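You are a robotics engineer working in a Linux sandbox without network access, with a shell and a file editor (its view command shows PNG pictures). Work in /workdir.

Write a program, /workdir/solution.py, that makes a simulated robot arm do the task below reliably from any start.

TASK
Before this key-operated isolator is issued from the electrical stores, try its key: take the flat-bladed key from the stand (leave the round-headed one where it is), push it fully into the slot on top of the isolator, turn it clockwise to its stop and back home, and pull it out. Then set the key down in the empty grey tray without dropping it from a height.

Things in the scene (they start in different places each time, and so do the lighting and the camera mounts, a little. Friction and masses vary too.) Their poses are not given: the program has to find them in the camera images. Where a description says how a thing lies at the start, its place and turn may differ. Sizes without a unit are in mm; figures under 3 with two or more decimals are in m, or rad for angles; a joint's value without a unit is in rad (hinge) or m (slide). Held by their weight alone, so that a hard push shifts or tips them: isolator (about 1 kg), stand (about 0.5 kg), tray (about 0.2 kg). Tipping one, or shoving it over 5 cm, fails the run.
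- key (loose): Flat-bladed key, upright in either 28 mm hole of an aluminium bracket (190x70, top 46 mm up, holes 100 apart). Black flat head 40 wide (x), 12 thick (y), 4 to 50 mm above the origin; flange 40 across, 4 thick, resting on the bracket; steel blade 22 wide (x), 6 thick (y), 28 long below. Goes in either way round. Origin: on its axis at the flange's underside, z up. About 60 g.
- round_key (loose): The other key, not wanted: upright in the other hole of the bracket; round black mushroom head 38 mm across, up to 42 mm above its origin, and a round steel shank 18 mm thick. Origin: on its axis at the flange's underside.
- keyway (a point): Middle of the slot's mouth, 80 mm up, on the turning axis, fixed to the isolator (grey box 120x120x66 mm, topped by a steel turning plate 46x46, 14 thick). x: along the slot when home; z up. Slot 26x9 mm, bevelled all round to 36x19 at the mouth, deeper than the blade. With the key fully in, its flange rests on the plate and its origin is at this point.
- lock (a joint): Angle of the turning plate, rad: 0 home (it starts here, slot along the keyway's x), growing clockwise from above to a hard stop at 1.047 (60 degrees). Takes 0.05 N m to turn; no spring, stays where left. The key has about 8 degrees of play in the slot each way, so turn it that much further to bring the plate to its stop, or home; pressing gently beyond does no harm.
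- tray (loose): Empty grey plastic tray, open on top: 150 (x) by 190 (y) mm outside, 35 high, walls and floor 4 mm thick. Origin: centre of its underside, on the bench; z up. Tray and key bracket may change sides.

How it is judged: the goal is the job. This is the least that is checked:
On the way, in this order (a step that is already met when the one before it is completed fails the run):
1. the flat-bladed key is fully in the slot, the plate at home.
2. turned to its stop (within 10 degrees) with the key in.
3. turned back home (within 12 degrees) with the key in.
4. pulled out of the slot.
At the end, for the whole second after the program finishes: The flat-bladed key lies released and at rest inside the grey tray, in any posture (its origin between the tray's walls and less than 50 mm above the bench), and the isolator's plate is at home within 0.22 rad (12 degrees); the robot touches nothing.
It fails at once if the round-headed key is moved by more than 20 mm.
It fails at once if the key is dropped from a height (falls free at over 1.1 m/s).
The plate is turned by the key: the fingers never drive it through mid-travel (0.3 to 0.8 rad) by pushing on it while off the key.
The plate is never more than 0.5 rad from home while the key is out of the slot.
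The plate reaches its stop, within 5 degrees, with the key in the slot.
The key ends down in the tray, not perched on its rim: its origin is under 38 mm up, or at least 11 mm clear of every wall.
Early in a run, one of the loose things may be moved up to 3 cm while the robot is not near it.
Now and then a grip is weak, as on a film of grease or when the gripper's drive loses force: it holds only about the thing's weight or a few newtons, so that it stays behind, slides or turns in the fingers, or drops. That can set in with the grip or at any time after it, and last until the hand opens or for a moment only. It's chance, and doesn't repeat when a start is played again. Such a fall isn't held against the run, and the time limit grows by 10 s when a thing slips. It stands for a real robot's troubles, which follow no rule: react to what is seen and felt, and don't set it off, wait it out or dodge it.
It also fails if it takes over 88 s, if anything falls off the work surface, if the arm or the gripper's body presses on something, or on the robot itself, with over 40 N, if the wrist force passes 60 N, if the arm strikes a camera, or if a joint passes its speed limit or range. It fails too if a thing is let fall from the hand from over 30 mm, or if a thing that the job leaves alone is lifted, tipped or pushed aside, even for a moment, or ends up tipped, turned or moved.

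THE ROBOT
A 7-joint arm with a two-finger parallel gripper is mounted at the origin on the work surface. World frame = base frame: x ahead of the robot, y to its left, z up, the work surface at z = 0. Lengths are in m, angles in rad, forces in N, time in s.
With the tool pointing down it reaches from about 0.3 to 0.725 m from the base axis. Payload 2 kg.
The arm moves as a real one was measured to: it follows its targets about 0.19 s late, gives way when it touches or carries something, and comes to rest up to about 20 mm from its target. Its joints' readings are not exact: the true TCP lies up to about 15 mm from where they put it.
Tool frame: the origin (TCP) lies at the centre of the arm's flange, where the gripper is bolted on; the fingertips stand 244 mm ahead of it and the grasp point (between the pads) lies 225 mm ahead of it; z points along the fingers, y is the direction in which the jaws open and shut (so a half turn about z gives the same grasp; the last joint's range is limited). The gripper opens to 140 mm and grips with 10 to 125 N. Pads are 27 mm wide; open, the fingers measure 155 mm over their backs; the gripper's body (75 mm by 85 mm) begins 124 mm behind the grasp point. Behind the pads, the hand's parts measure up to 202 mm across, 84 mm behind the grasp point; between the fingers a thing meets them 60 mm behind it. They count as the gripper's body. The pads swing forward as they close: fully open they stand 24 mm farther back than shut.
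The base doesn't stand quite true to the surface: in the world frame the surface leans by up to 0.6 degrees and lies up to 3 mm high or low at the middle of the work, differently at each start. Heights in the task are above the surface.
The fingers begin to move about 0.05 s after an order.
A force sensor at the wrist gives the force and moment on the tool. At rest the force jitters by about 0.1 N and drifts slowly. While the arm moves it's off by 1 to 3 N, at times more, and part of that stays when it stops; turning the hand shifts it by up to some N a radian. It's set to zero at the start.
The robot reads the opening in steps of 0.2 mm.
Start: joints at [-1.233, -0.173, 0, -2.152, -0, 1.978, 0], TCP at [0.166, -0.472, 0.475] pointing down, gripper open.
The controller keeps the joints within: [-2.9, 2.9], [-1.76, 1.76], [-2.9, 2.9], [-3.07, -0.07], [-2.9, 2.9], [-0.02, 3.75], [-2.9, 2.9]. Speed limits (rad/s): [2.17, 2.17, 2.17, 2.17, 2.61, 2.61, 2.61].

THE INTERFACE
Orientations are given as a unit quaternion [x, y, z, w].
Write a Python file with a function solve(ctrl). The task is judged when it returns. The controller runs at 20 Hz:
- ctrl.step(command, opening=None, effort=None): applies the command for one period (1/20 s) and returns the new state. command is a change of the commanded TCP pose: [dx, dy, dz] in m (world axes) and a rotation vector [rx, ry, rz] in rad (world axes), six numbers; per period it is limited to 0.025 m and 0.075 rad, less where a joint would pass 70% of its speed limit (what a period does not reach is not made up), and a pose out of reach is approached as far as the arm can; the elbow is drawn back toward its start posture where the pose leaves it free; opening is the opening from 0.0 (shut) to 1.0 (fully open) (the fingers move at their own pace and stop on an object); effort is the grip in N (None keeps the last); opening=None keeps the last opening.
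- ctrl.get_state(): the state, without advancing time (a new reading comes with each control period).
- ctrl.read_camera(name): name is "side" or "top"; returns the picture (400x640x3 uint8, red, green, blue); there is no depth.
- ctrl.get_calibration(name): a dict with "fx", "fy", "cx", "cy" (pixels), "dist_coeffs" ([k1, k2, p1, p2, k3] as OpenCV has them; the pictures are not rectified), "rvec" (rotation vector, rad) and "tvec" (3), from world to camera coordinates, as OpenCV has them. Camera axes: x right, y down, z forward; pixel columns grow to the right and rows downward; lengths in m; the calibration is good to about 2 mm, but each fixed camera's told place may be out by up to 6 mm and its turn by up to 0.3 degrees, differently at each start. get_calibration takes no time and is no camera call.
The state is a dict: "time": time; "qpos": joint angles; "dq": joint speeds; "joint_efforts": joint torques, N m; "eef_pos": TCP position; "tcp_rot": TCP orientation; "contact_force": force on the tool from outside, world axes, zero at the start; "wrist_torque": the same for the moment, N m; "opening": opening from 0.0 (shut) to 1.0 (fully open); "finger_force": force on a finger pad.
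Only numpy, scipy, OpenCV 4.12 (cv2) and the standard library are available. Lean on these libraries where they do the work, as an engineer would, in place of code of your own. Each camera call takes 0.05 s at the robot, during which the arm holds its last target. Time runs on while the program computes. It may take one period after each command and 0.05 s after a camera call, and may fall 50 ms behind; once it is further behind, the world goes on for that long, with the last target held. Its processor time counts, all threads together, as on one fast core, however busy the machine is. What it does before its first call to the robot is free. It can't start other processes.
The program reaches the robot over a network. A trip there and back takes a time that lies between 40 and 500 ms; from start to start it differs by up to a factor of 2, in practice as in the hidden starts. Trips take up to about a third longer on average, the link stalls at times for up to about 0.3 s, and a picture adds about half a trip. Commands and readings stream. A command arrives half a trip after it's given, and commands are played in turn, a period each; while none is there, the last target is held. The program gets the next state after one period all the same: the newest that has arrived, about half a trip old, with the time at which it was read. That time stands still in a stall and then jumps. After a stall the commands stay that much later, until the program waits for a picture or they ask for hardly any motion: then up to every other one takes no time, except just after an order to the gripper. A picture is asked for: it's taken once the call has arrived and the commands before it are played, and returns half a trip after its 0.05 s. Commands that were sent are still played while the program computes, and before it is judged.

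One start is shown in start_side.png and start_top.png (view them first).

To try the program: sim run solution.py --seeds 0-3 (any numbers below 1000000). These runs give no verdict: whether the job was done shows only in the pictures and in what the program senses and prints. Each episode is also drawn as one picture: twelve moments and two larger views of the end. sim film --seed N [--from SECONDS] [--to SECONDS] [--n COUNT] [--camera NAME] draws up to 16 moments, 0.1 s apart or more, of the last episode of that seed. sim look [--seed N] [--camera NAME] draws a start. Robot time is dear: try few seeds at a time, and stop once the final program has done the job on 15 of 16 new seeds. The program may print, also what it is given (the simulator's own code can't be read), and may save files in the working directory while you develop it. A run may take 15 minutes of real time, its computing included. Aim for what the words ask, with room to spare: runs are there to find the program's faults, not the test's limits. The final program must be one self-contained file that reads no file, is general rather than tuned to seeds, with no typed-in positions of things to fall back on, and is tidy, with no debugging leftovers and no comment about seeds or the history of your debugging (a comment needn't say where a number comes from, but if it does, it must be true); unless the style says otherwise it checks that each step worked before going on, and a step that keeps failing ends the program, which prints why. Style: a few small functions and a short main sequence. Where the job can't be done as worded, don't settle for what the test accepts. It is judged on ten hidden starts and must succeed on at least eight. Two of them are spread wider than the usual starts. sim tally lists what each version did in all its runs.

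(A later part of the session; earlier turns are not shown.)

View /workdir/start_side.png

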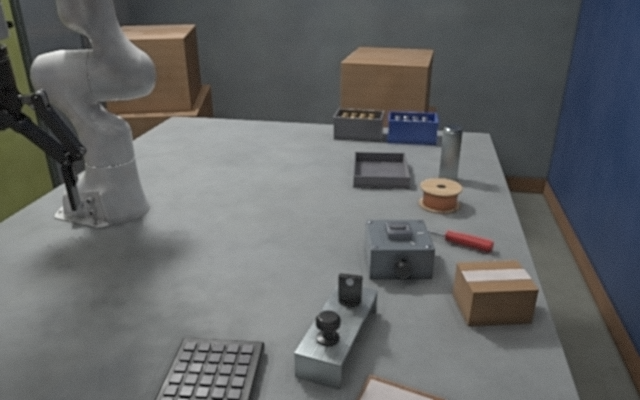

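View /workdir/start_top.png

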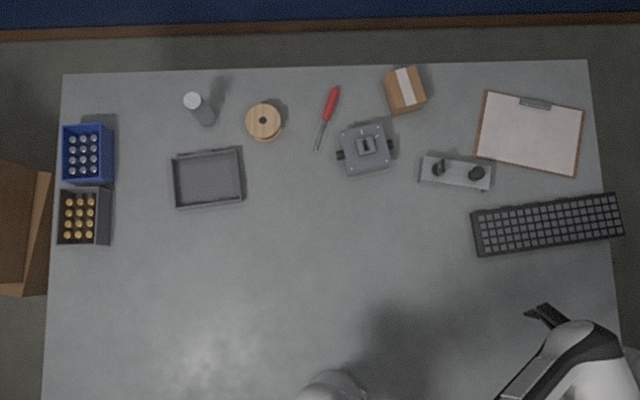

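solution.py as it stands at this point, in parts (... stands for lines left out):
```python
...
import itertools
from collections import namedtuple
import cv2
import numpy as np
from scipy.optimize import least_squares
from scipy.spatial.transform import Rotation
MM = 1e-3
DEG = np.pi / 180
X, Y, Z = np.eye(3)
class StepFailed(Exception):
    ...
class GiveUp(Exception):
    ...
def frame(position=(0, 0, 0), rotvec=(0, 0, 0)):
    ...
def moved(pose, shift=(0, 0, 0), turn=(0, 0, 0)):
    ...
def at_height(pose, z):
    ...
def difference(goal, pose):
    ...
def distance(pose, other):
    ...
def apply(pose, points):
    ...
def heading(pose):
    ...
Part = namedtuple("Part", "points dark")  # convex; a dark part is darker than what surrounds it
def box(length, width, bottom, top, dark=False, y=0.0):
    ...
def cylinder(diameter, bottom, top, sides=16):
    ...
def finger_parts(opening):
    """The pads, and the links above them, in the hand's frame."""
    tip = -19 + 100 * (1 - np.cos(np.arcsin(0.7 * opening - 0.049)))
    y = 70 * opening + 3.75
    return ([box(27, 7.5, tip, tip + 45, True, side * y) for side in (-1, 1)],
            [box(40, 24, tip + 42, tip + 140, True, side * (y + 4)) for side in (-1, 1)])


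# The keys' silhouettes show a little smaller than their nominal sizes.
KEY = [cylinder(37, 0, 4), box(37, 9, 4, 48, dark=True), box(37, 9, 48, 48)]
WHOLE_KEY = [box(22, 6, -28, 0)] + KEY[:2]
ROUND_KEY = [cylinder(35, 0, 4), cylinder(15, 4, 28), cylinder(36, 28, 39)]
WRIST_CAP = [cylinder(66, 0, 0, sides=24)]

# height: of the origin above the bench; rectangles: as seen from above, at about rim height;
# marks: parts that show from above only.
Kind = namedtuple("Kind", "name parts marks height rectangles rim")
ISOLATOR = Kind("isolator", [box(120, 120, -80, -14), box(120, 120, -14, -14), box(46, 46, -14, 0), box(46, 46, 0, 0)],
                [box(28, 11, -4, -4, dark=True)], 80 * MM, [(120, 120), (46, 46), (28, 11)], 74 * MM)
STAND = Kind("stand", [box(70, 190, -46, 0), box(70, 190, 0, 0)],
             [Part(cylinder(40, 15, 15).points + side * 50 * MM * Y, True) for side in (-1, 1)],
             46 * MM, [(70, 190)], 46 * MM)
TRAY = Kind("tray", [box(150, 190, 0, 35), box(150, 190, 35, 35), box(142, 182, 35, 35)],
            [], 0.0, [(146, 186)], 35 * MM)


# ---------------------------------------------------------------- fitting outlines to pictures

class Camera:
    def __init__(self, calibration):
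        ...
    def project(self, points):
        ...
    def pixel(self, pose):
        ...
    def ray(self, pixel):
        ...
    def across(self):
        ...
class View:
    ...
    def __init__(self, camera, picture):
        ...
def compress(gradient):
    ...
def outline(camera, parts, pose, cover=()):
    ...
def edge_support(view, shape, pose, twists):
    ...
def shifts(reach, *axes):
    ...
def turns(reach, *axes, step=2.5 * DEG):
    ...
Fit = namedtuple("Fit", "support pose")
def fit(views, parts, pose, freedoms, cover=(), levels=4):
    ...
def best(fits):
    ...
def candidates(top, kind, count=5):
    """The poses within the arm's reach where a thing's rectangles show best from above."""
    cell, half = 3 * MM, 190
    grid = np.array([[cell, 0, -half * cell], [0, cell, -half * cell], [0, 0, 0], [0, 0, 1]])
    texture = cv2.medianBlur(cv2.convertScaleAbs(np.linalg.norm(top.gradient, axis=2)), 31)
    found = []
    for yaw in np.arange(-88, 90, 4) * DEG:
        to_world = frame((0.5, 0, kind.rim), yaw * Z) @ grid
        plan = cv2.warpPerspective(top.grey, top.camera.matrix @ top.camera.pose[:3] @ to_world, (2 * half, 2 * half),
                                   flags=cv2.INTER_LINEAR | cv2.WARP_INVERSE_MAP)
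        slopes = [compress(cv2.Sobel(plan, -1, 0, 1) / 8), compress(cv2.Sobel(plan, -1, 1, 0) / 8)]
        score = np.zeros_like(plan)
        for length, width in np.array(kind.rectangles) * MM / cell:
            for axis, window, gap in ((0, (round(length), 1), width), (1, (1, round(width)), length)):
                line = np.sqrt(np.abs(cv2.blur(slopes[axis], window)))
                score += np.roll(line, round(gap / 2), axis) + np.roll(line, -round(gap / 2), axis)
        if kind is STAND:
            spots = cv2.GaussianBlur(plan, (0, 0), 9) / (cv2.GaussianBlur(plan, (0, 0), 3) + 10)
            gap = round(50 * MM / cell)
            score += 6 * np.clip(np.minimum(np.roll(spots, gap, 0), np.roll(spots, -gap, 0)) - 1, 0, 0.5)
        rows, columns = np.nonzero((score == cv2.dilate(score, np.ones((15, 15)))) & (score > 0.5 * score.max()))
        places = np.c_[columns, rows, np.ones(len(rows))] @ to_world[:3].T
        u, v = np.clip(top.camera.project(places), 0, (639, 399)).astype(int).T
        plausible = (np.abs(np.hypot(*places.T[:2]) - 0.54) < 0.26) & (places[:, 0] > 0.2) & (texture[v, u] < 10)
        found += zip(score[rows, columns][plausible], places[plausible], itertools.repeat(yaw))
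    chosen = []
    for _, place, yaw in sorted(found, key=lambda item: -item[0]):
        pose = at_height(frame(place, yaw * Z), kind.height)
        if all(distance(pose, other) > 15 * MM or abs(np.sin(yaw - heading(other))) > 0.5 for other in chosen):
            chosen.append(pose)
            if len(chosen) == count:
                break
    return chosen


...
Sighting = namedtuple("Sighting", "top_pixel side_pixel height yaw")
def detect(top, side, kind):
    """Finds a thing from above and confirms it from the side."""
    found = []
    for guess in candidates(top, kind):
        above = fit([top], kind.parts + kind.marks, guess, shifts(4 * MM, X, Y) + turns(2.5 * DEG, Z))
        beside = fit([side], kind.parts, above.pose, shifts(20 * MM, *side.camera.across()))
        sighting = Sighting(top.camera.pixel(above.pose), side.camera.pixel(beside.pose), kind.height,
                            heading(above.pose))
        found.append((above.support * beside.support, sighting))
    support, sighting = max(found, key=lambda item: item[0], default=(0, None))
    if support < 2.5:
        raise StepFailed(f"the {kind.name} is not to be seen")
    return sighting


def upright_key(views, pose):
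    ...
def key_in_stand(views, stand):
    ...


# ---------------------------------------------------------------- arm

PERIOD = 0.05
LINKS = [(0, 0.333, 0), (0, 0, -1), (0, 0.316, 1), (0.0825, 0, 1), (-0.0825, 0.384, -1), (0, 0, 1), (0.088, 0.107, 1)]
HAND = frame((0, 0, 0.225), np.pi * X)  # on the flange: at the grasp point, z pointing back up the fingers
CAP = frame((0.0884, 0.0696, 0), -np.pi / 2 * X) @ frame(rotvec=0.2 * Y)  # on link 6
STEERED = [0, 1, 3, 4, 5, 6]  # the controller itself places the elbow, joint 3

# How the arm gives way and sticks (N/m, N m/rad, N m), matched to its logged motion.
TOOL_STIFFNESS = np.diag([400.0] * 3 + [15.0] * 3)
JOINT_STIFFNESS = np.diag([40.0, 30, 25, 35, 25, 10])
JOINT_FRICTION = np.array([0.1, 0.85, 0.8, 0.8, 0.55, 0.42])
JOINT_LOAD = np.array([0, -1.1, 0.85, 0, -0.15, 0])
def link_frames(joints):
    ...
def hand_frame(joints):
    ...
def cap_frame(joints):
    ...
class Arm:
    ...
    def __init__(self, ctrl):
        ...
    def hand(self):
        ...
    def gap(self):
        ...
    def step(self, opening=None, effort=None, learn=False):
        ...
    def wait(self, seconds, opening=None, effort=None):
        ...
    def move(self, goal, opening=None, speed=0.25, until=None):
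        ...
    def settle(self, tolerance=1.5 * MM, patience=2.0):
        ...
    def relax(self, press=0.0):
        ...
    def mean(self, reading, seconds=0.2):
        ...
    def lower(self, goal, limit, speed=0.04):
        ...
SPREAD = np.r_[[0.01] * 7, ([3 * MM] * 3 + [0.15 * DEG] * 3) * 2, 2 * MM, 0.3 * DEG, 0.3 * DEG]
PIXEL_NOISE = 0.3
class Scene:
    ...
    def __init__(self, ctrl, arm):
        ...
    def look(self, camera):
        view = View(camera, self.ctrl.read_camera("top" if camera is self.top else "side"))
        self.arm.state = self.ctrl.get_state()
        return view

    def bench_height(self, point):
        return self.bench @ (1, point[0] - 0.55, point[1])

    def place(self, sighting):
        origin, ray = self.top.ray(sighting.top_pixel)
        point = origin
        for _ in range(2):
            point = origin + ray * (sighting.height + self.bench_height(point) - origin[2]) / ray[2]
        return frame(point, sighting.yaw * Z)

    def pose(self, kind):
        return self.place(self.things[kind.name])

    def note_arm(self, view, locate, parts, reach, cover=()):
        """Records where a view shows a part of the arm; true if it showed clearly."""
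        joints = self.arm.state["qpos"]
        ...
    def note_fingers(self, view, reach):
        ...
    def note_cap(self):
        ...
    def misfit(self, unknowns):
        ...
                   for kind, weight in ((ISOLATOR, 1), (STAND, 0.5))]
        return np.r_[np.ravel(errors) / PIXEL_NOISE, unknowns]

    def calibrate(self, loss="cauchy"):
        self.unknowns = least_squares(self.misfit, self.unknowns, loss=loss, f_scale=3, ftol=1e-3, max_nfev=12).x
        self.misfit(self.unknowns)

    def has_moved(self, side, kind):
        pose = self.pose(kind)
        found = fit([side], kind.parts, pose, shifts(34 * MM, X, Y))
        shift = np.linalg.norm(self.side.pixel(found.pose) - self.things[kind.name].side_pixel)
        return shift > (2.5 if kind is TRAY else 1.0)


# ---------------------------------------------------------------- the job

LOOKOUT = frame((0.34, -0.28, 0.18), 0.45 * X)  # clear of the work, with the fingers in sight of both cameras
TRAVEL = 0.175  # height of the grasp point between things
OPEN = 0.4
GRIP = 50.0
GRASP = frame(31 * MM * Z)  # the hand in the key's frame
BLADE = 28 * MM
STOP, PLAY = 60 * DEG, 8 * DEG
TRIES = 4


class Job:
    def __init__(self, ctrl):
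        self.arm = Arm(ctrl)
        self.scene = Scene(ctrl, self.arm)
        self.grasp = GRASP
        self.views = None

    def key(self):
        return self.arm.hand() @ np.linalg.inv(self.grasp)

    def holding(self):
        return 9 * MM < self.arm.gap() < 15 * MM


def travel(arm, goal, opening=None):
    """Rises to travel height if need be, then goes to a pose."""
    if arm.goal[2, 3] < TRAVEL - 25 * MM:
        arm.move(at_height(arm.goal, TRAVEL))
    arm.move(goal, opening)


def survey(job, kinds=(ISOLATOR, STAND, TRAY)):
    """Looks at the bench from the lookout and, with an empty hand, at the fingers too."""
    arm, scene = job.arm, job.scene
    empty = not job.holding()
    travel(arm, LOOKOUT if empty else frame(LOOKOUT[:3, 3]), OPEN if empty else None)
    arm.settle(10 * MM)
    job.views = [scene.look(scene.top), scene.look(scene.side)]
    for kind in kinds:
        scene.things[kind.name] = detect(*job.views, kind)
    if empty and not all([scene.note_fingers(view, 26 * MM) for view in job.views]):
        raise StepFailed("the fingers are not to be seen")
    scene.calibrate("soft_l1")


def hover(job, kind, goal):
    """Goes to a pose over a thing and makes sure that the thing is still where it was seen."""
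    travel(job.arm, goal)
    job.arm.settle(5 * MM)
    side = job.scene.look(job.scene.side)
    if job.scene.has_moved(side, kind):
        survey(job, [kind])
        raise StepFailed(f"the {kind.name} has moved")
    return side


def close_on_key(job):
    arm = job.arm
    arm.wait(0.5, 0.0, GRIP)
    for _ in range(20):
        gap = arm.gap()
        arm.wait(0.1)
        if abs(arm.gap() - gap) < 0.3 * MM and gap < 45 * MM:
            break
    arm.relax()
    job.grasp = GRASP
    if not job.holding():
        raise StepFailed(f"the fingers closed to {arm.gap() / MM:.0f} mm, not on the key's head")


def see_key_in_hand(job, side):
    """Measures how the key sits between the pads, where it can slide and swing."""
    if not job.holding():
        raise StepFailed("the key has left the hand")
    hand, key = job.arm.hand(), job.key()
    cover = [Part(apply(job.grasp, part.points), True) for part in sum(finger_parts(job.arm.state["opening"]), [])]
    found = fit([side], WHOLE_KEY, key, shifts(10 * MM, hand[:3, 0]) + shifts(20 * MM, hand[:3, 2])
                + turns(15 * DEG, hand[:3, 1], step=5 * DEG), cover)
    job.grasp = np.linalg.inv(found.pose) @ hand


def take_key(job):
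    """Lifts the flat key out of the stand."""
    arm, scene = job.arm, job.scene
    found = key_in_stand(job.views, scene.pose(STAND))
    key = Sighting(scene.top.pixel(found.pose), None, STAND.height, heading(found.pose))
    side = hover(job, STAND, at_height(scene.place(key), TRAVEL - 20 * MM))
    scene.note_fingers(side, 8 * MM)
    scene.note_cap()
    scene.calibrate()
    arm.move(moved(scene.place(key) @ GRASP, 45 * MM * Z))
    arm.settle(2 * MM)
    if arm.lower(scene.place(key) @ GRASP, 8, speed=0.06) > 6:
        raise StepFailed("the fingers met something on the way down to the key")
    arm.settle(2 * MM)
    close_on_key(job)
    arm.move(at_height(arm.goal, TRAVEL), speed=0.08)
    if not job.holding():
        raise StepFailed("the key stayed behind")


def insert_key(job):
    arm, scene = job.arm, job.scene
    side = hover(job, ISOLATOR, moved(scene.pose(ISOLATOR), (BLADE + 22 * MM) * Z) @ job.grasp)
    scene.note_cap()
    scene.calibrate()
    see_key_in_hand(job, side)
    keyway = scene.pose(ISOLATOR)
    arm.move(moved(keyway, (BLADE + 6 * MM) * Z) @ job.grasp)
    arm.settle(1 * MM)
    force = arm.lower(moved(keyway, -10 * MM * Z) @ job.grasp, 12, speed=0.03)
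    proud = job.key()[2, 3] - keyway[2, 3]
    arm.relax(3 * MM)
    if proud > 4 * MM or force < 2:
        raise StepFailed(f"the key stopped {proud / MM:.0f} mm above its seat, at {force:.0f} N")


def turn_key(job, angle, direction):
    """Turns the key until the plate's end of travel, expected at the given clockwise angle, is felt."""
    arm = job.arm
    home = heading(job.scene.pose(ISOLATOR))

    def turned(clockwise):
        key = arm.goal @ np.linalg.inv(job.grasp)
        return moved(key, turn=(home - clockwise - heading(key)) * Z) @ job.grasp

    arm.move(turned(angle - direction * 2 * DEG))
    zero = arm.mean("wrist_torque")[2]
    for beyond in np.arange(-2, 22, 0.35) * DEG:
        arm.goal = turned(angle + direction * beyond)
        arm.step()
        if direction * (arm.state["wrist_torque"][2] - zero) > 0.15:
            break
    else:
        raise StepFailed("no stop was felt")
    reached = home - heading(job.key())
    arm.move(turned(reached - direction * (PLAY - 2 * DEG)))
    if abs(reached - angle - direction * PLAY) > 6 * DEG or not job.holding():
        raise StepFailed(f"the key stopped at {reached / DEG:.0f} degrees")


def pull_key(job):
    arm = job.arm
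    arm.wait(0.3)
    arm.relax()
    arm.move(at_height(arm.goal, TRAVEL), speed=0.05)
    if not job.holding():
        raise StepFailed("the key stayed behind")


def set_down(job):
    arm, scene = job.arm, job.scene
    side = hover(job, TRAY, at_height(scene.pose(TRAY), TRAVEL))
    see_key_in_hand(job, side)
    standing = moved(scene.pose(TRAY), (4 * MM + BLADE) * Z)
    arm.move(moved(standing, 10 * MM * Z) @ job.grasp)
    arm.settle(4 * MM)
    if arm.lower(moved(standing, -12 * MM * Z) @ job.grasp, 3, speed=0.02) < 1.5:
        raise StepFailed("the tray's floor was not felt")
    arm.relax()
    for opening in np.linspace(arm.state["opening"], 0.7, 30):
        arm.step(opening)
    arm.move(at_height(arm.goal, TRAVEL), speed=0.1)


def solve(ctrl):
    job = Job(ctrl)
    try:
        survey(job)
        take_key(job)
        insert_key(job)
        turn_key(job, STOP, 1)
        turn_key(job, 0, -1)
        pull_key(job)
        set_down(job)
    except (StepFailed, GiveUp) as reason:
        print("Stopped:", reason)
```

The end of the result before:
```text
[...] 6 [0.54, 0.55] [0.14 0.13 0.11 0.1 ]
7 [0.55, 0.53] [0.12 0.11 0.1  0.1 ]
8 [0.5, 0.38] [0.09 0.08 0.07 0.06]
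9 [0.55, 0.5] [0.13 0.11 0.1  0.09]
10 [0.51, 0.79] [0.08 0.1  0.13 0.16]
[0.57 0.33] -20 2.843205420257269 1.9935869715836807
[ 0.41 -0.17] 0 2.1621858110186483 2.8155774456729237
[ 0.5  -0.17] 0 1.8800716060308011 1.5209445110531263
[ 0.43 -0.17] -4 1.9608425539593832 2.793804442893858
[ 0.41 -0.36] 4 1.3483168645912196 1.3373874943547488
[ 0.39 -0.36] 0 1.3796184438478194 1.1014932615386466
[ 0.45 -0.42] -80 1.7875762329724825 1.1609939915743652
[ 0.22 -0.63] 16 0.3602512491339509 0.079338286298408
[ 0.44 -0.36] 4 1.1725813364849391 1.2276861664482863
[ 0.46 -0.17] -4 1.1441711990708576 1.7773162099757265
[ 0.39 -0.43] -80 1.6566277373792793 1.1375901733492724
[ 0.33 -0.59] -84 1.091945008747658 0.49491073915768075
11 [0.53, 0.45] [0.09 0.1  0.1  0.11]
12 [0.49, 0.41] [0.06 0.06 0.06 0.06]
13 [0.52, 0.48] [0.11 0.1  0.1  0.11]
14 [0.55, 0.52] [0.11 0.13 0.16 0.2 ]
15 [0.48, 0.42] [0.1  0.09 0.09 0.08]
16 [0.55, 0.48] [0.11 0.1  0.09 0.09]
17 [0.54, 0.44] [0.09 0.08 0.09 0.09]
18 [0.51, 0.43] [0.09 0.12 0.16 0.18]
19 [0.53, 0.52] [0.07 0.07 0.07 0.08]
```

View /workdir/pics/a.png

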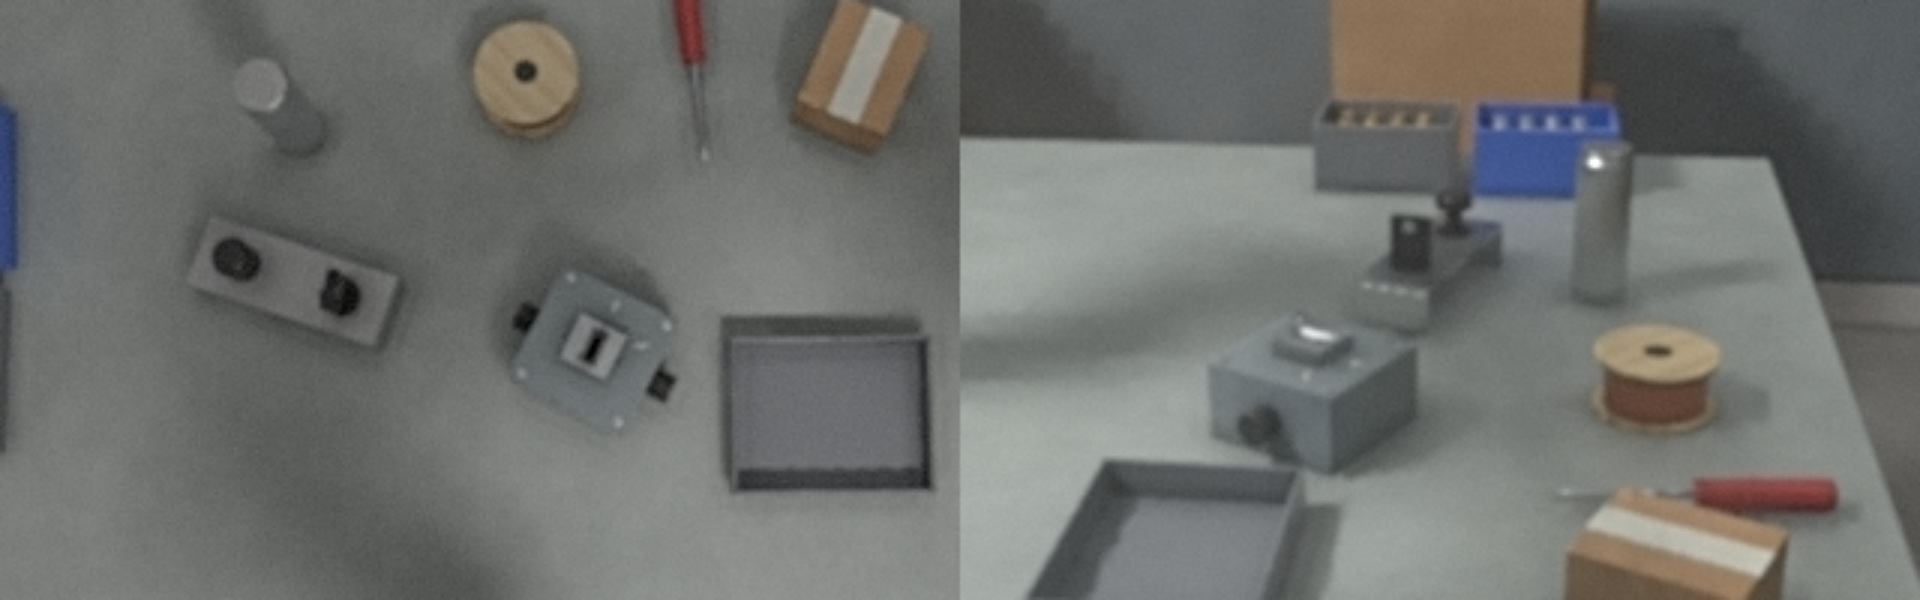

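```bash
cd /workdir; python3 - <<'E'
s=open('solution.py').read()
a=s.index('STAND = Kind');b=s.index('TRAY = Kind')
s=s[:a]+'''ANY_KEYS = [Part(cylinder(36, 0, 42).points + side * 50 * MM * Y, True) for side in (1, -1)]
STAND = Kind("stand", [box(70, 6, -46, 0, y=92), box(70, 6, -46, 0, y=-92), box(70, 190, 0, 0)] + ANY_KEYS,
             ANY_KEYS, 46 * MM, [(70, 190)], 46 * MM)
'''+s[b:]
s=s.replace("# marks: parts that show from above only.","# marks: dark parts that tell it apart from above.")
s=s.replace("texture = cv2.medianBlur(cv2.convertScaleAbs(np.linalg.norm(top.gradient, axis=2)), 31)","plain = cv2.blur(np.float32(np.linalg.norm(top.gradient, axis=2) < 3), (41, 41)) > 0.24")
s=s.replace("(texture[v, u] < 10)","plain[v, u]")
s=s.replace('''        found.append((above.support * beside.support, sighting))''','''        marked = fit([top], kind.marks, above.pose, shifts(2 * MM, X, Y), levels=1).support if kind.marks else 3
        found.append((above.support * beside.support * np.clip(marked / 3, 0, 1), sighting))''')
s=s.replace("(0.0884, 0.0696, 0)","(0.0886, 0.07, 0)")
open('solution.py','w').write(s)
E
export OMP_NUM_THREADS=1 OPENBLAS_NUM_THREADS=1; python3 tk.py | cut -c1-200
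cat > harness.py <<'E'

# ---- development harness
import pickle as _pk, time as _tm, traceback as _tb
np.set_printoptions(suppress=True, linewidth=200, precision=1)
_D = dict(log=[], shots=[], ev=[]); _J = []
_step = Arm.step
def _s(self, *a, **k):
    _step(self, *a, **k); _D['log'].append((self.goal, self.hand(), self.state))
Arm.step = _s
_init = Job.__init__
def _i(self, ctrl):
    _init(self, ctrl); _J.append(self)
Job.__init__ = _i
_look = Scene.look
def _l(self, cam):
    v = _look(self, cam)
    _D['shots'].append(dict(cam='top' if cam is self.top else 'side', grey=v.grey.astype(np.float16), s=self.arm.state, unk=self.unknowns.copy(), things={k: tuple(x) for k, x in self.things.items()}, grasp=_J[0].grasp))
    return v
Scene.look = _l
def _say(*a): print(f"{_J[0].arm.state['time']:5.1f}", *a); _D['ev'].append((_J[0].arm.state['time'], a[0]))
def _wrap(name, info=lambda j, r: ''):
    if name not in globals(): return
    f = globals()[name]
    def g(*a, **k):
        r = f(*a, **k); _say(name, info(_J[0], r)); return r
    globals()[name] = g
_err = lambda j: f"err {difference(j.arm.hand(), j.arm.goal)*1e3} gap {j.arm.gap()*1e3:.1f} ff {j.arm.state['finger_force']:.0f} F {j.arm.state['contact_force']}"
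_wrap('survey', lambda j, r: [j.scene.pose(k)[:2, 3].round(2).tolist() for k in (ISOLATOR, STAND, TRAY)])
_wrap('close_on_key', lambda j, r: _err(j))
_wrap('see_key_in_hand', lambda j, r: difference(np.linalg.inv(j.grasp), np.linalg.inv(GRASP)) * 1e3)
_wrap('insert_key', lambda j, r: f"key-keyway {difference(j.key(), j.scene.pose(ISOLATOR))*1e3} F {j.arm.state['contact_force']} dq {j.arm.offsets*1e3} res {np.abs(j.scene.misfit(j.scene.unknowns)[:-22]).max()*.3:.1f} n {len(j.scene.arm_sightings)}")
_wrap('turn_key', lambda j, r: f"{(heading(j.scene.pose(ISOLATOR))-heading(j.key()))/DEG:.1f} {r}")
for _n in ('take_key', 'pull_key', 'set_down', 'fetch_key', 'stand_key_up', 'pick_up_fallen', 'regrip'): _wrap(_n)
_wrap('find_key', lambda j, r: r and (r[0], r[1][:3, 3] * 1e3, r[1][:3, 2] * 10))
_lower = Arm.lower
def _lo(self, *a, **k):
    r = _lower(self, *a, **k); _say('  lower', np.round(r, 1), (self.hand() - a[0])[:3, 3] * 1e3); return r
Arm.lower = _lo
_solve = solve
def solve(ctrl):
    _D['cal'] = {c: ctrl.get_calibration(c) for c in ('top', 'side')}
    try: _solve(ctrl)
    except Exception: print(_tb.format_exc())
    name = f"data/r{int(abs(_D['cal']['top']['tvec'][0])*1e6)}.pkl"
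    _say('end', name); _pk.dump(_D, open(name, 'wb'))
E
cat > go.sh <<'E'
cat solution.py harness.py $2 > dev.py; sim run dev.py --seeds $1
E
sh go.sh 0-1
```

```text
0 [[0.47, 0.06], [0.55, -0.29], [0.65, 0.22]] [5, 4, 1] 13 [5.5 3.1] [4.7 5.8] margin 3.6 14 [  0.8 -51.2] [False, False, False] 0.93 0.97
1 [[0.63, -0.05], [0.55, -0.34], [0.5, 0.27]] [6, 4, 1] 12 [3.1 4.4] [4.9 3.9] margin 2.4 -4 [ 0.5 49.7] [False, False, False] 0.92 0.96
2 [[0.61, -0.12], [0.62, -0.31], [0.45, 0.25]] [5, 3, 1] 11 [2.7 3.4] [4.5 3.2] margin 2.1 1 [-0.2 46.8] [False, False, False] 0.9 0.94
3 [[0.56, 0.05], [0.55, -0.27], [0.61, 0.25]] [5, 3, 1] 14 [4.9 2.5] [4.  4.7] margin 3.1 24 [  0.3 -51.3] [False, False, False] 0.92 0.96
4 [[0.7, -0.04], [0.56, -0.16], [0.47, 0.2]] [4, 3, 1] 14 [3.8 2.6] [3.5 4.3] margin 1.9 41 [  0.8 -49.2] [False, False, False] 0.88 0.92
5 [[0.68, -0.0], [0.54, 0.34], [0.45, -0.14]] [4, 7, 1] 13 [2.9 4.7] [5.2 4. ] margin 3.0 -12 [-0.7 49.9] [False, False, False] 0.85 0.89
6 [[0.58, 0.02], [0.58, -0.21], [0.46, 0.3]] [6, 3, 1] 13 [3.5 2.2] [3.  3.3] margin 1.6 15 [ -0.7 -50.3] [False, False, False] 0.88 0.92
7 [[0.5, 0.06], [0.65, 0.37], [0.42, -0.23]] [4, 3, 1] 12 [3.4 2.3] [2.9 3.3] margin 1.5 -40 [  1.  -49.1] [False, False, False] 0.97 1.0
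8 [[0.48, 0.06], [0.67, 0.17], [0.48, -0.21]] [4, 4, 1] 19 [4.  2.8] [3.5 4.5] margin 2.2 -36 [ -1.5 -48.9] [False, False, False] 0.91 0.94
9 [[0.66, -0.05], [0.61, 0.19], [0.5, -0.25]] [5, 3, 1] 13 [4.  2.5] [3.4 4.5] margin 2.6 20 [  0.1 -50.3] [False, False, False] 0.96 1.0
10 [[0.51, 0.05], [0.58, 0.33], [0.45, -0.17]] [4, 3, 1] 15 [3.7 2.2] [2.5 3.7] margin 2.7 -14 [ -0.9 -47.4] [False, False, False] 0.94 0.97
11 [[0.51, -0.08], [0.43, -0.26], [0.54, 0.22]] [4, 4, 1] 12 [5.1 3.3] [4.5 5.3] margin 2.6 -15 [  0.2 -50. ] [False, False, False] 0.98 1.02
12 [[0.56, 0.08], [0.62, -0.15], [0.51, 0.36]] [5, 5, 1] 15 [3.5 2.9] [3.4 4.1] margin 1.3 17 [  0.2 -50. ] [False, False, False] 0.96 1.0
13 [[0.69, 0.08], [0.43, 0.28], [0.49, -0.16]] [5, 3, 1] 13 [3.  2.5] [2.9 3.9] margin 1.6 -9 [  0.6 -47.7] [False, False, False] 0.89 0.92
14 [[0.66, 0.04], [0.47, -0.22], [0.59, 0.38]] [4, 4, 1] 10 [4.9 3.1] [4.1 5.4] margin 3.1 -3 [ -0.5 -50.5] [False, False, False] 0.9 0.94
15 [[0.64, 0.11], [0.45, 0.35], [0.46, -0.22]] [6, 4, 1] 15 [2.9 3.4] [4. 3.] margin 1.5 9 [ 0.  51.9] [False, False, False] 0.94 0.97
16 [[0.67, -0.03], [0.5, -0.22], [0.63, 0.32]] [5, 4, 1] 14 [3.9 3.2] [3.3 4.5] margin 1.8 3 [  1.3 -50.3] [False, False, False] 0.9 0.94
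17 [[0.55, -0.01], [0.45, 0.3], [0.59, -0.29]] [3, 5, 1] 11 [5.3 3.6] [4.4 4.8] margin 2.1 6 [  0.8 -48.4] [False, False, False] 0.88 0.92
18 [[0.48, -0.05], [0.54, 0.32], [0.42, -0.27]] [4, 4, 1] 14 [3.4 2.2] [2.6 3.4] margin 2.0 9 [  2.  -45.6] [False, False, False] 0.91 0.95
19 [[0.44, 0.03], [0.5, 0.29], [0.55, -0.26]] [4, 4, 1] 13 [2.6 2.9] [4.  2.3] margin 1.9 -3 [ 0.3 51.5] [False, False, False] 0.95 0.98
seed 0: ran (18.54 s, 1.32 s of it while the program computed)
  peaks (forces smoothed over 0.04 s; joint_speed as a share of its limit): {'wrist_N': 2.78, 'joint_speed': 0.49}
  printed:
      2.9 survey [[0.47, 0.07], [0.55, -0.29], [0.65, 0.22]]
      9.3   lower 0.2 [-0.3  0.3  1. ]
     10.5 close_on_key err [ 0.   0.   0.   1.2 -1.6 -2.5] gap 10.7 ff 50 F [-3.3 -2.1 -0.8]
     11.8 take_key 
     16.9 survey [[0.48, 0.08], [0.55, -0.29], [0.64, 0.22]]
    Stopped: the isolator has moved
     16.9 end data/r10431.pkl
seed 1: ran (18.33 s, 1.32 s of it while the program computed)
  peaks (forces smoothed over 0.04 s; joint_speed as a share of its limit): {'wrist_N': 1.9, 'joint_speed': 0.34}
  printed:
      2.9 survey [[0.63, -0.05], [0.55, -0.35], [0.5, 0.26]]
      9.4   lower -0.1 [-0.2  0.1  0.3]
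     10.5 close_on_key err [ 0.   0.   0.   1.3 -0.6 -2. ] gap 10.7 ff 50 F [ 0.9  2.2 -0.6]
     11.8 take_key 
     16.7 survey [[0.62, -0.07], [0.55, -0.35], [0.51, 0.26]]
    Stopped: the isolator has moved
     16.7 end data/r1553.pkl
seed 0 drawn, picture: /workdir/pics/film_26_0.png
seed 1 drawn, picture: /workdir/pics/film_26_1.png
2 run
```

```bash
cd /workdir; python3 -c "
import pickle,cv2,numpy as np
rows=[]
for f in ('r10431','r1553'):
    d=pickle.load(open(f'data/{f}.pkl','rb'));S=d['shots'];print([(s['cam'],round(s['s']['time'],1)) for s in S])
    t=[s['grey'].astype(np.float32) for s in S if s['cam']=='top'];sd=[s['grey'].astype(np.float32) for s in S if s['cam']=='side']
    rows.append(np.hstack([np.dstack([t[0],t[-1],t[-1]]),np.dstack([sd[0],sd[1],sd[1]]),np.dstack([sd[0],sd[2],sd[2]])]))
cv2.imwrite('pics/a.png',np.vstack(rows))"
```

View /workdir/pics/a.png

```text
[('top', 2.7), ('side', 2.9), ('side', 5.9), ('top', 6.0), ('side', 14.4), ('top', 16.7), ('side', 16.9)]
[('top', 2.7), ('side', 2.9), ('side', 6.0), ('top', 6.2), ('side', 14.1), ('top', 16.5), ('side', 16.7)]
[ WARN:0@0.059] global loadsave.cpp:1063 imwrite_ Unsupported depth image for selected encoder is fallbacked to CV_8U.
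```

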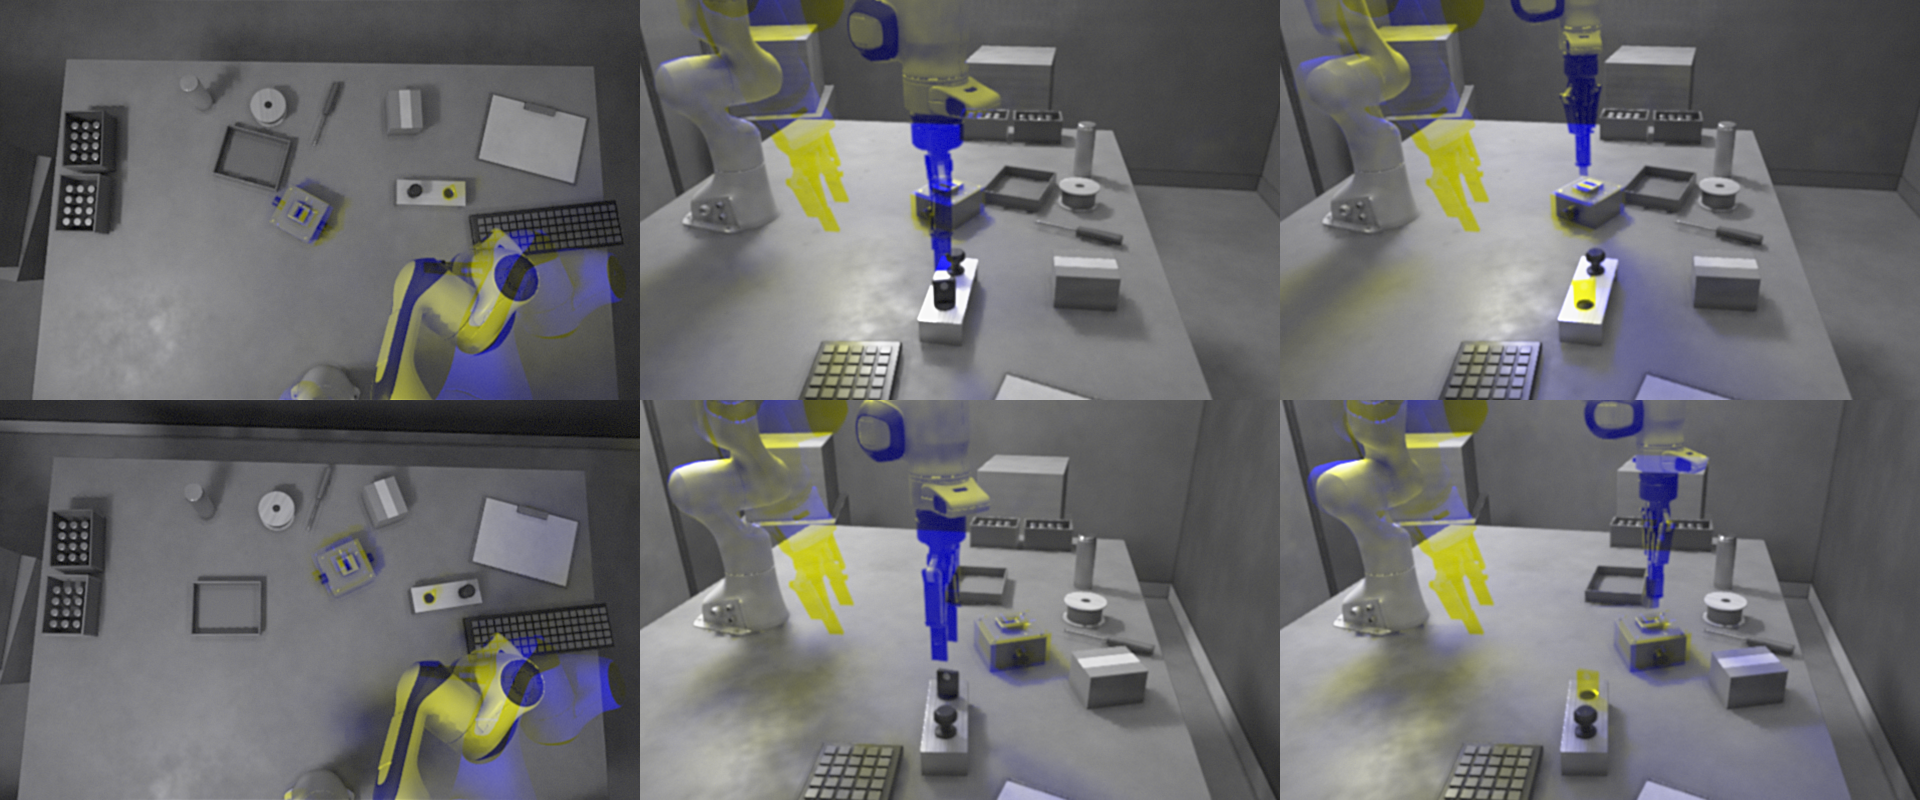

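```bash
cd /workdir; python3 - <<'E'
s=open('solution.py').read()
a=s.index('    def place(self');b=s.index('    def pose(self, kind)')
s=s[:a]+'''    def ground(self, camera, pixel, height):
        """The point at a height above the bench that a pixel shows."""
        origin, ray = camera.ray(pixel)
        point = origin
        for _ in range(3):
            point = origin + ray * (height + self.bench_height(point) - origin[2]) / ray[2]
        return point

    def place(self, sighting):
        return frame(self.ground(self.top, sighting.top_pixel, sighting.height), sighting.yaw * Z)

'''+s[b:]
a=s.index('    def has_moved');b=s.index('# ---------------------------------------------------------------- the job')
s=s[:a]+'''    def follow(self, side, kind):
        """Updates a thing from a side view if it has been moved; gives the distance."""
        old, pose = self.things[kind.name], self.pose(kind)
        pixel = self.side.pixel(fit([side], kind.parts, pose, shifts(36 * MM, X, Y), levels=5).pose)
        if np.linalg.norm(pixel - old.side_pixel) < 0.6:
            return 0.0
        shift = self.ground(self.side, pixel, kind.height) - self.ground(self.side, old.side_pixel, kind.height)
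        found = fit([side], kind.parts, moved(pose, shift), shifts(4 * MM, X, Y) + turns(10 * DEG, Z))
        self.things[kind.name] = Sighting(self.top.pixel(moved(pose, shift)), pixel, kind.height, heading(found.pose))
        return np.linalg.norm(shift)


'''+s[b:]
s=s[:s.index('class Job:')]+'''class Job:
    def __init__(self, ctrl):
        self.arm = Arm(ctrl)
        self.scene = Scene(ctrl, self.arm)
        self.views = None  # from the lookout, until they are used
        self.grasp = GRASP  # the hand in the key's frame
        self.seat = None  # the key's pose in the slot
        self.misses = 0

    def key(self):
        return self.arm.hand() @ np.linalg.inv(self.grasp)

    def holding(self):
        return 8 * MM < self.arm.gap() < 15 * MM


def retry(step, job, *arguments):
    for _ in range(TRIES):
        try:
            return step(job, *arguments)
        except StepFailed as reason:
            print(f"{step.__name__}: {reason}")
    raise GiveUp(f"{step.__name__} failed {TRIES} times")


def travel(arm, goal, opening=None):
    """Rises to travel height if need be, then goes to a pose."""
    if arm.goal[2, 3] < TRAVEL - 25 * MM:
        arm.move(at_height(arm.goal, TRAVEL))
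    arm.move(goal, opening)


def survey(job):
    """Looks at the bench, and at the empty fingers, from the lookout."""
    arm, scene = job.arm, job.scene
    if arm.gap() < 45 * MM:
        arm.wait(0.5, OPEN)
    travel(arm, LOOKOUT, OPEN)
    arm.settle(10 * MM)
    views = [scene.look(scene.top), scene.look(scene.side)]
    for kind in (ISOLATOR, STAND, TRAY):
        scene.things[kind.name] = detect(*views, kind)
    if not all([scene.note_fingers(view, 26 * MM) for view in views]):
        raise StepFailed("the fingers are not to be seen")
    scene.calibrate("soft_l1")
    job.views = views


def hover(job, goal):
    """Goes to a pose and gives the side view of it."""
    travel(job.arm, goal)
    job.arm.settle(5 * MM)
    return job.scene.look(job.scene.side)


def close_on_key(job):
    arm = job.arm
    arm.wait(0.5, 0.0, GRIP)
    for _ in range(20):
        gap = arm.gap()
        arm.wait(0.15)
        if abs(arm.gap() - gap) < 0.3 * MM and gap < 45 * MM:
            break
    arm.relax()
    job.grasp = GRASP
    if not job.holding():
        raise StepFailed(f"the fingers closed to {arm.gap() / MM:.0f} mm, not on the key's head")


def regrip(job, key):
    """Lets go of a key that stands in the slot or the stand, and takes it afresh."""
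    arm = job.arm
    arm.wait(0.6, OPEN)
    arm.move(frame(key[:3, 3], heading(arm.goal) * Z) @ GRASP)
    arm.settle(2 * MM)
    close_on_key(job)


def see_key_in_hand(job, side):
    """Measures how the key sits between the pads, where it can slide and swing."""
    if not job.holding():
        raise StepFailed("the key has left the hand")
    hand = job.arm.hand()
    fingers = sum(finger_parts(job.arm.state["opening"]), [])
    found = fit([side], WHOLE_KEY, job.key(),
                shifts(10 * MM, hand[:3, 0]) + shifts(24 * MM, hand[:3, 2]) + turns(15 * DEG, hand[:3, 1], step=5 * DEG),
                [Part(apply(job.grasp, part.points), True) for part in fingers])
    job.grasp = np.linalg.inv(found.pose) @ hand


def has_slipped(job):
    slip = difference(job.grasp, GRASP)
    return (not job.holding() or job.arm.state["finger_force"] < GRIP / 2
            or np.linalg.norm(slip[:3]) > 6 * MM or np.linalg.norm(slip[3:]) > 6 * DEG)


def draw_key(job, key):
    """Lifts the key, first only part of the way, to see that it comes along while the blade still holds it up."""
    arm = job.arm
    if has_slipped(job):
        regrip(job, key)
    arm.relax()
    low = arm.goal
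    arm.move(moved(low, 16 * MM * Z))
    arm.wait(0.3)
    see_key_in_hand(job, job.scene.look(job.scene.side))
    if has_slipped(job):
        arm.move(low)
        raise StepFailed("the key slips in the fingers")
    arm.move(at_height(arm.goal, TRAVEL), speed=0.08)


def take_key(job):
    """Takes the flat key out of the stand."""
    arm, scene = job.arm, job.scene
    if job.views is None:
        survey(job)
    found, job.views = key_in_stand(job.views, scene.pose(STAND)), None
    key = Sighting(scene.top.pixel(found.pose), None, STAND.height, heading(found.pose))
    side = hover(job, at_height(scene.place(key), TRAVEL - 20 * MM))
    if scene.follow(side, STAND) > 4 * MM:
        raise StepFailed("the stand has been moved")
    scene.note_fingers(side, 8 * MM)
    scene.note_cap()
    scene.calibrate()
    arm.move(moved(scene.place(key) @ GRASP, 45 * MM * Z))
    arm.settle(2 * MM)
    if arm.lower(scene.place(key) @ GRASP, 8, speed=0.06) > 6:
        raise StepFailed("the fingers met something on the way down to the key")
    close_on_key(job)
    retry(draw_key, job, scene.place(key))


def insert_key(job):
    arm, scene = job.arm, job.scene
    if not job.holding():
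        take_key(job)
    side = hover(job, moved(scene.pose(ISOLATOR), (BLADE + 22 * MM) * Z) @ job.grasp)
    scene.follow(side, ISOLATOR)
    scene.note_cap()
    scene.calibrate()
    see_key_in_hand(job, side)
    keyway = scene.pose(ISOLATOR) @ frame(SEARCH[job.misses] * Y)
    arm.move(moved(keyway, (BLADE + 6 * MM) * Z) @ job.grasp)
    arm.settle(1.5 * MM)
    arm.lower(moved(keyway, -10 * MM * Z) @ job.grasp, 12, speed=0.03)
    arm.relax(3 * MM)
    see_key_in_hand(job, scene.look(scene.side))
    proud = job.key()[2, 3] - keyway[2, 3]
    if proud > 4 * MM:
        job.misses += 1
        raise StepFailed(f"the key stopped {proud / MM:.0f} mm above its seat")
    job.seat = job.key()


def turn_key(job, angle, direction):
    """Turns the key until the plate's end of travel, expected at the given clockwise angle, is felt."""
    arm = job.arm
    home = heading(job.scene.pose(ISOLATOR))

    def turned(clockwise):
        key = arm.goal @ np.linalg.inv(job.grasp)
        return moved(key, turn=(home - clockwise - heading(key)) * Z) @ job.grasp

    if has_slipped(job):
        regrip(job, job.seat)
    arm.move(turned(angle - direction * 2 * DEG))
    zero = arm.mean("wrist_torque")[2]
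    for beyond in np.arange(-2, 22, 0.35) * DEG:
        arm.goal = turned(angle + direction * beyond)
        arm.step()
        if direction * (arm.state["wrist_torque"][2] - zero) > 0.15:
            break
    reached = home - heading(job.key())
    arm.move(turned(reached - direction * (PLAY - 2 * DEG)))
    if abs(reached - angle - direction * PLAY) > 6 * DEG or not job.holding():
        regrip(job, job.seat)
        raise StepFailed(f"the key stopped at {reached / DEG:.0f} degrees")


def set_down(job):
    arm, scene = job.arm, job.scene
    side = hover(job, at_height(scene.pose(TRAY), TRAVEL))
    scene.follow(side, TRAY)
    see_key_in_hand(job, side)
    standing = moved(scene.pose(TRAY), (4 * MM + BLADE) * Z)
    arm.move(moved(standing, 10 * MM * Z) @ job.grasp)
    arm.settle(4 * MM)
    arm.lower(moved(standing, -12 * MM * Z) @ job.grasp, 3, speed=0.02)
    arm.relax()
    for opening in np.linspace(arm.state["opening"], 0.7, 30):
        arm.step(opening)
    arm.move(at_height(arm.goal, TRAVEL), speed=0.1)
    survey(job)


def solve(ctrl):
    job = Job(ctrl)
    try:
        retry(survey, job)
        retry(insert_key, job)
        retry(turn_key, job, STOP, 1)
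        retry(turn_key, job, 0, -1)
        retry(draw_key, job, job.seat)
        retry(set_down, job)
    except GiveUp as reason:
        print("Stopped:", reason)
'''
s=s.replace("TRIES = 4\n","TRIES = 4\nSEARCH = np.array([0, 6, -6, 12, -12]) * MM  # across the slot, after each miss\n")
open('solution.py','w').write(s)
h=open('harness.py').read()
h=h.replace("'pull_key'","'draw_key'").replace("_lower = Arm.lower","""_fo = Scene.follow
def _f(self, side, kind):
    old = self.things[kind.name]; r = _fo(self, side, kind)
    if r: _say('  moved', kind.name, round(r*1e3, 1), self.things[kind.name].side_pixel - old.side_pixel, round((self.things[kind.name].yaw - old.yaw)/DEG, 1))
    return r
Scene.follow = _f
_lower = Arm.lower""")
open('harness.py','w').write(h)
E
sh go.sh 0-3
```

```text
seed 0: ran (45.69 s, 0.94 s of it while the program computed)
  peaks (forces smoothed over 0.04 s; joint_speed as a share of its limit): {'wrist_N': 7.61, 'joint_speed': 0.49}
  printed:
      2.9 survey [[0.47, 0.07], [0.55, -0.29], [0.65, 0.22]]
      9.4   lower 0.3 [-0.6 -0.1  0.6]
     10.1 close_on_key err [ 0.   0.   0.  -1.5 -0.9 -1. ] gap 10.7 ff 50 F [-3.3 -2.  -0.5]
     10.9 see_key_in_hand [ 1.   0.   4.  -0.  21.8  0. ]
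     12.0 draw_key 
     12.0 take_key 
     14.6   moved isolator 15.7 [ 4.8 -1.9] 0.9
     14.8 see_key_in_hand [-0.7  0.   0.8 -0.  -0.   0. ]
     18.1   lower 5.5 [ 1.4 -0.5 10.2]
     18.3 see_key_in_hand [-1.5 -0.   1.8 -0.  10.9  0. ]
     18.3 insert_key key-keyway [ 1.  -0.2  1.2  3.6  3.2  3. ] F [-3.7 -1.   4.5] dq [ 0.9  9.9  4.4 -2.8 12.6 -5.7 -0. ] res 0.3 n 5
     25.8 close_on_key err [ 0.   0.   0.  -1.7 -2.3 -2.5] gap 10.5 ff 50 F [ 1.3 -0.4 -0.1]
     25.8 regrip 
    g: the key stopped at 78 degrees
     31.8 close_on_key err [ 0.   0.   0.  -0.6 -2.7 -4.6] gap 10.5 ff 50 F [ 1.4 -0.3  1.1]
     31.8 regrip 
    g: the key stopped at 78 degrees
     38.2 close_on_key err [ 0.   0.   0.  -0.5 -1.4 -4.3] gap 10.5 ff 50 F [ 1.  -0.4  1.2]
     38.2 regrip 
    g: the key stopped at 78 degrees
     44.3 close_on_key err [ 0.   0.   0.  -0.4 -1.3 -4.3] gap 10.5 ff 50 F [ 1.1 -0.4  0.6]
     44.3 regrip 
    g: the key stopped at 79 degrees
    Stopped: g failed 4 times
     44.3 end data/r10431.pkl
seed 1: ran (48.13 s, 1.03 s of it while the program computed)
  peaks (forces smoothed over 0.04 s; joint_speed as a share of its limit): {'wrist_N': 7.27, 'joint_speed': 0.37}
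  printed:
      2.9 survey [[0.63, -0.05], [0.55, -0.35], [0.5, 0.26]]
      9.4   lower -0.1 [-0.2 -0.   0.3]
     10.0 close_on_key err [ 0.   0.   0.  -0.8  0.5 -1.4] gap 10.7 ff 50 F [ 0.6  2.  -0.3]
     10.8 see_key_in_hand [-0.5 -0.   4.  -0.  43.6 -0. ]
     11.9 draw_key 
     11.9 take_key 
     14.2   moved isolator 18.3 [-4.9  3.1] 0.0
     14.4 see_key_in_hand [  0.5  -0.    2.5  -0.  -21.8   0. ]
     18.1   lower 6.5 [ 1.2 -2.  12.1]
     18.3 see_key_in_hand [-1.5 -0.   3.  -0.  76.4  0. ]
     18.3 insert_key key-keyway [ -0.5  -2.9   2.7 -44.7  86.7  -1.6] F [-1.   2.1  5.9] dq [ 2.5  2.2  2.3 -9.7 15.5 -2.8 -0. ] res 0.3 n 5
     27.0 close_on_key err [ 0.   0.   0.  -1.2  0.7  2.5] gap 10.5 ff 51 F [ 0.8  0.6 -0. ]
     27.0 regrip 
    g: the key stopped at 79 degrees
     33.1 close_on_key err [  0.    0.    0.    1.7  -1.2 -11.7] gap 10.5 ff 50 F [ 0.3  0.7 -0.2]
     33.1 regrip 
    g: the key stopped at 79 degrees
     39.2 close_on_key err [  0.    0.    0.    1.7  -1.4 -11.4] gap 10.5 ff 51 F [ 0.8  0.9 -0. ]
     39.2 regrip 
    g: the key stopped at 80 degrees
     46.7 close_on_key err [ 0.   0.   0.   0.8 -1.5 -1.6] gap 10.5 ff 51 F [0.4 0.6 0.9]
     46.7 regrip 
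    g: the key stopped at 79 degrees
    Stopped: g failed 4 times
     46.7 end data/r1553.pkl
seed 2: ran (52.45 s, 0.96 s of it while the program computed)
  peaks (forces smoothed over 0.04 s; joint_speed as a share of its limit): {'wrist_N': 6.59, 'joint_speed': 0.51}
  printed:
      3.1 survey [[0.56, 0.05], [0.55, -0.27], [0.61, 0.25]]
     10.2   lower -0.1 [-0.1 -0.2 -1.3]
     10.8 close_on_key err [ 0.   0.   0.  -2.4 -2.2 -1.7] gap 10.7 ff 50 F [-0.1  0.9 -1. ]
     11.7 see_key_in_hand [-0.2  0.   6.3 -0.  -0.   0. ]
    g: the key slips in the fingers
     13.8 close_on_key err [ 0.   0.   0.  -1.2 -0.7  0.5] gap 10.7 ff 50 F [ 0.   0.4 -0.8]
     13.8 regrip 
     14.7 see_key_in_hand [ -0.2  -0.    5.3  -0.  -21.8   0. ]
     15.7 draw_key 
     15.7 take_key 
     19.4 see_key_in_hand [  0.7  -0.    0.7  -0.  -54.5   0. ]
     23.6   lower 5.7 [-0.5 -0.4 10.7]
     23.9 see_key_in_hand [-2.  -0.   0.5 -0.  87.3  0. ]
     23.9 insert_key key-keyway [ -3.1   0.6   0.6  54.9 131.4  -0.8] F [-1.6  0.1  5.2] dq [ 2.3  7.8  5.6 -0.1 14.5 -7.   0. ] res 0.3 n 5
     32.8 close_on_key err [ 0.   0.   0.  -1.   1.7 -1.1] gap 10.7 ff 51 F [-0.6 -0.5  0.1]
     32.8 regrip 
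    g: the key stopped at 78 degrees
     38.9 close_on_key err [  0.    0.    0.   -0.    0.3 -10.8] gap 10.7 ff 50 F [-0.3 -0.2 -0.1]
     38.9 regrip 
    g: the key stopped at 79 degrees
     44.9 close_on_key err [  0.    0.    0.    0.2  -0.3 -10.6] gap 10.7 ff 50 F [-0.2 -0.2  0.5]
     44.9 regrip 
    g: the key stopped at 79 degrees
     51.0 close_on_key err [  0.    0.    0.    0.3   0.2 -10.3] gap 10.7 ff 51 F [-0.1  0.1  0.2]
     51.0 regrip 
    g: the key stopped at 79 degrees
    Stopped: g failed 4 times
     51.0 end data/r42548.pkl
seed 3: ran (49.69 s, 1.05 s of it while the program computed)
  peaks (forces smoothed over 0.04 s; joint_speed as a share of its limit): {'wrist_N': 7.43, 'joint_speed': 0.39}
  printed:
      3.0 survey [[0.61, -0.11], [0.62, -0.3], [0.45, 0.25]]
     10.3   lower 0.0 [-1.1 -0.9  0.4]
     10.9 close_on_key err [ 0.   0.   0.  -2.7 -3.6 -0.2] gap 10.7 ff 50 F [-0.9  0.  -1. ]
     11.8 see_key_in_hand [-0. -0.  2. -0.  0. -0.]
     12.8 draw_key 
     12.8 take_key 
     14.6   moved isolator 20.1 [-10.   -1.1] 0.6
     14.8 see_key_in_hand [ 1.  -0.   0.5 -0.   0.  -0. ]
     19.1   lower 5.2 [-1.1 -0.7 11.1]
     19.3 see_key_in_hand [-0.5 -0.  -1.  -0.  21.8 -0. ]
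     19.3 insert_key key-keyway [-2.4 -0.9 -0.4 -4.8 15.1 -1.2] F [-1.7  0.2  3.9] dq [  4.4   8.3   3.3   1.7  12.9 -11.5  -0. ] res 0.2 n 5
     26.6 close_on_key err [ 0.   0.   0.  -6.6 -6.6  4.7] gap 10.5 ff 50 F [-0.2 -0.  -1.1]
     26.6 regrip 
    g: the key stopped at 79 degrees
     34.2 close_on_key err [ 0.   0.   0.  -1.7 -0.7  0.2] gap 11.6 ff 11 F [ 0.8  0.2 -0.3]
     34.2 regrip 
    g: the key stopped at 79 degrees
     36.1 close_on_key err [ 0.   0.   0.  -1.7 -1.   0.2] gap 10.7 ff 51 F [ 0.2 -0.   0.6]
     36.1 regrip 
     42.1 close_on_key err [ 0.   0.   0.  -1.4 -0.8  1.7] gap 10.7 ff 51 F [-0.1 -0.2  0.5]
     42.1 regrip 
    g: the key stopped at 78 degrees
     48.2 close_on_key err [ 0.   0.   0.  -1.1 -0.2  1.3] gap 10.7 ff 51 F [-0.1 -0.4  1. ]
     48.2 regrip 
    g: the key stopped at 79 degrees
    Stopped: g failed 4 times
     48.2 end data/r2990.pkl
seed 0 drawn, picture: /workdir/pics/film_30_0.png
seed 1 drawn, picture: /workdir/pics/film_30_1.png
seed 2 drawn, picture: /workdir/pics/film_30_2.png
seed 3 drawn, picture: /workdir/pics/film_30_3.png
4 run
```

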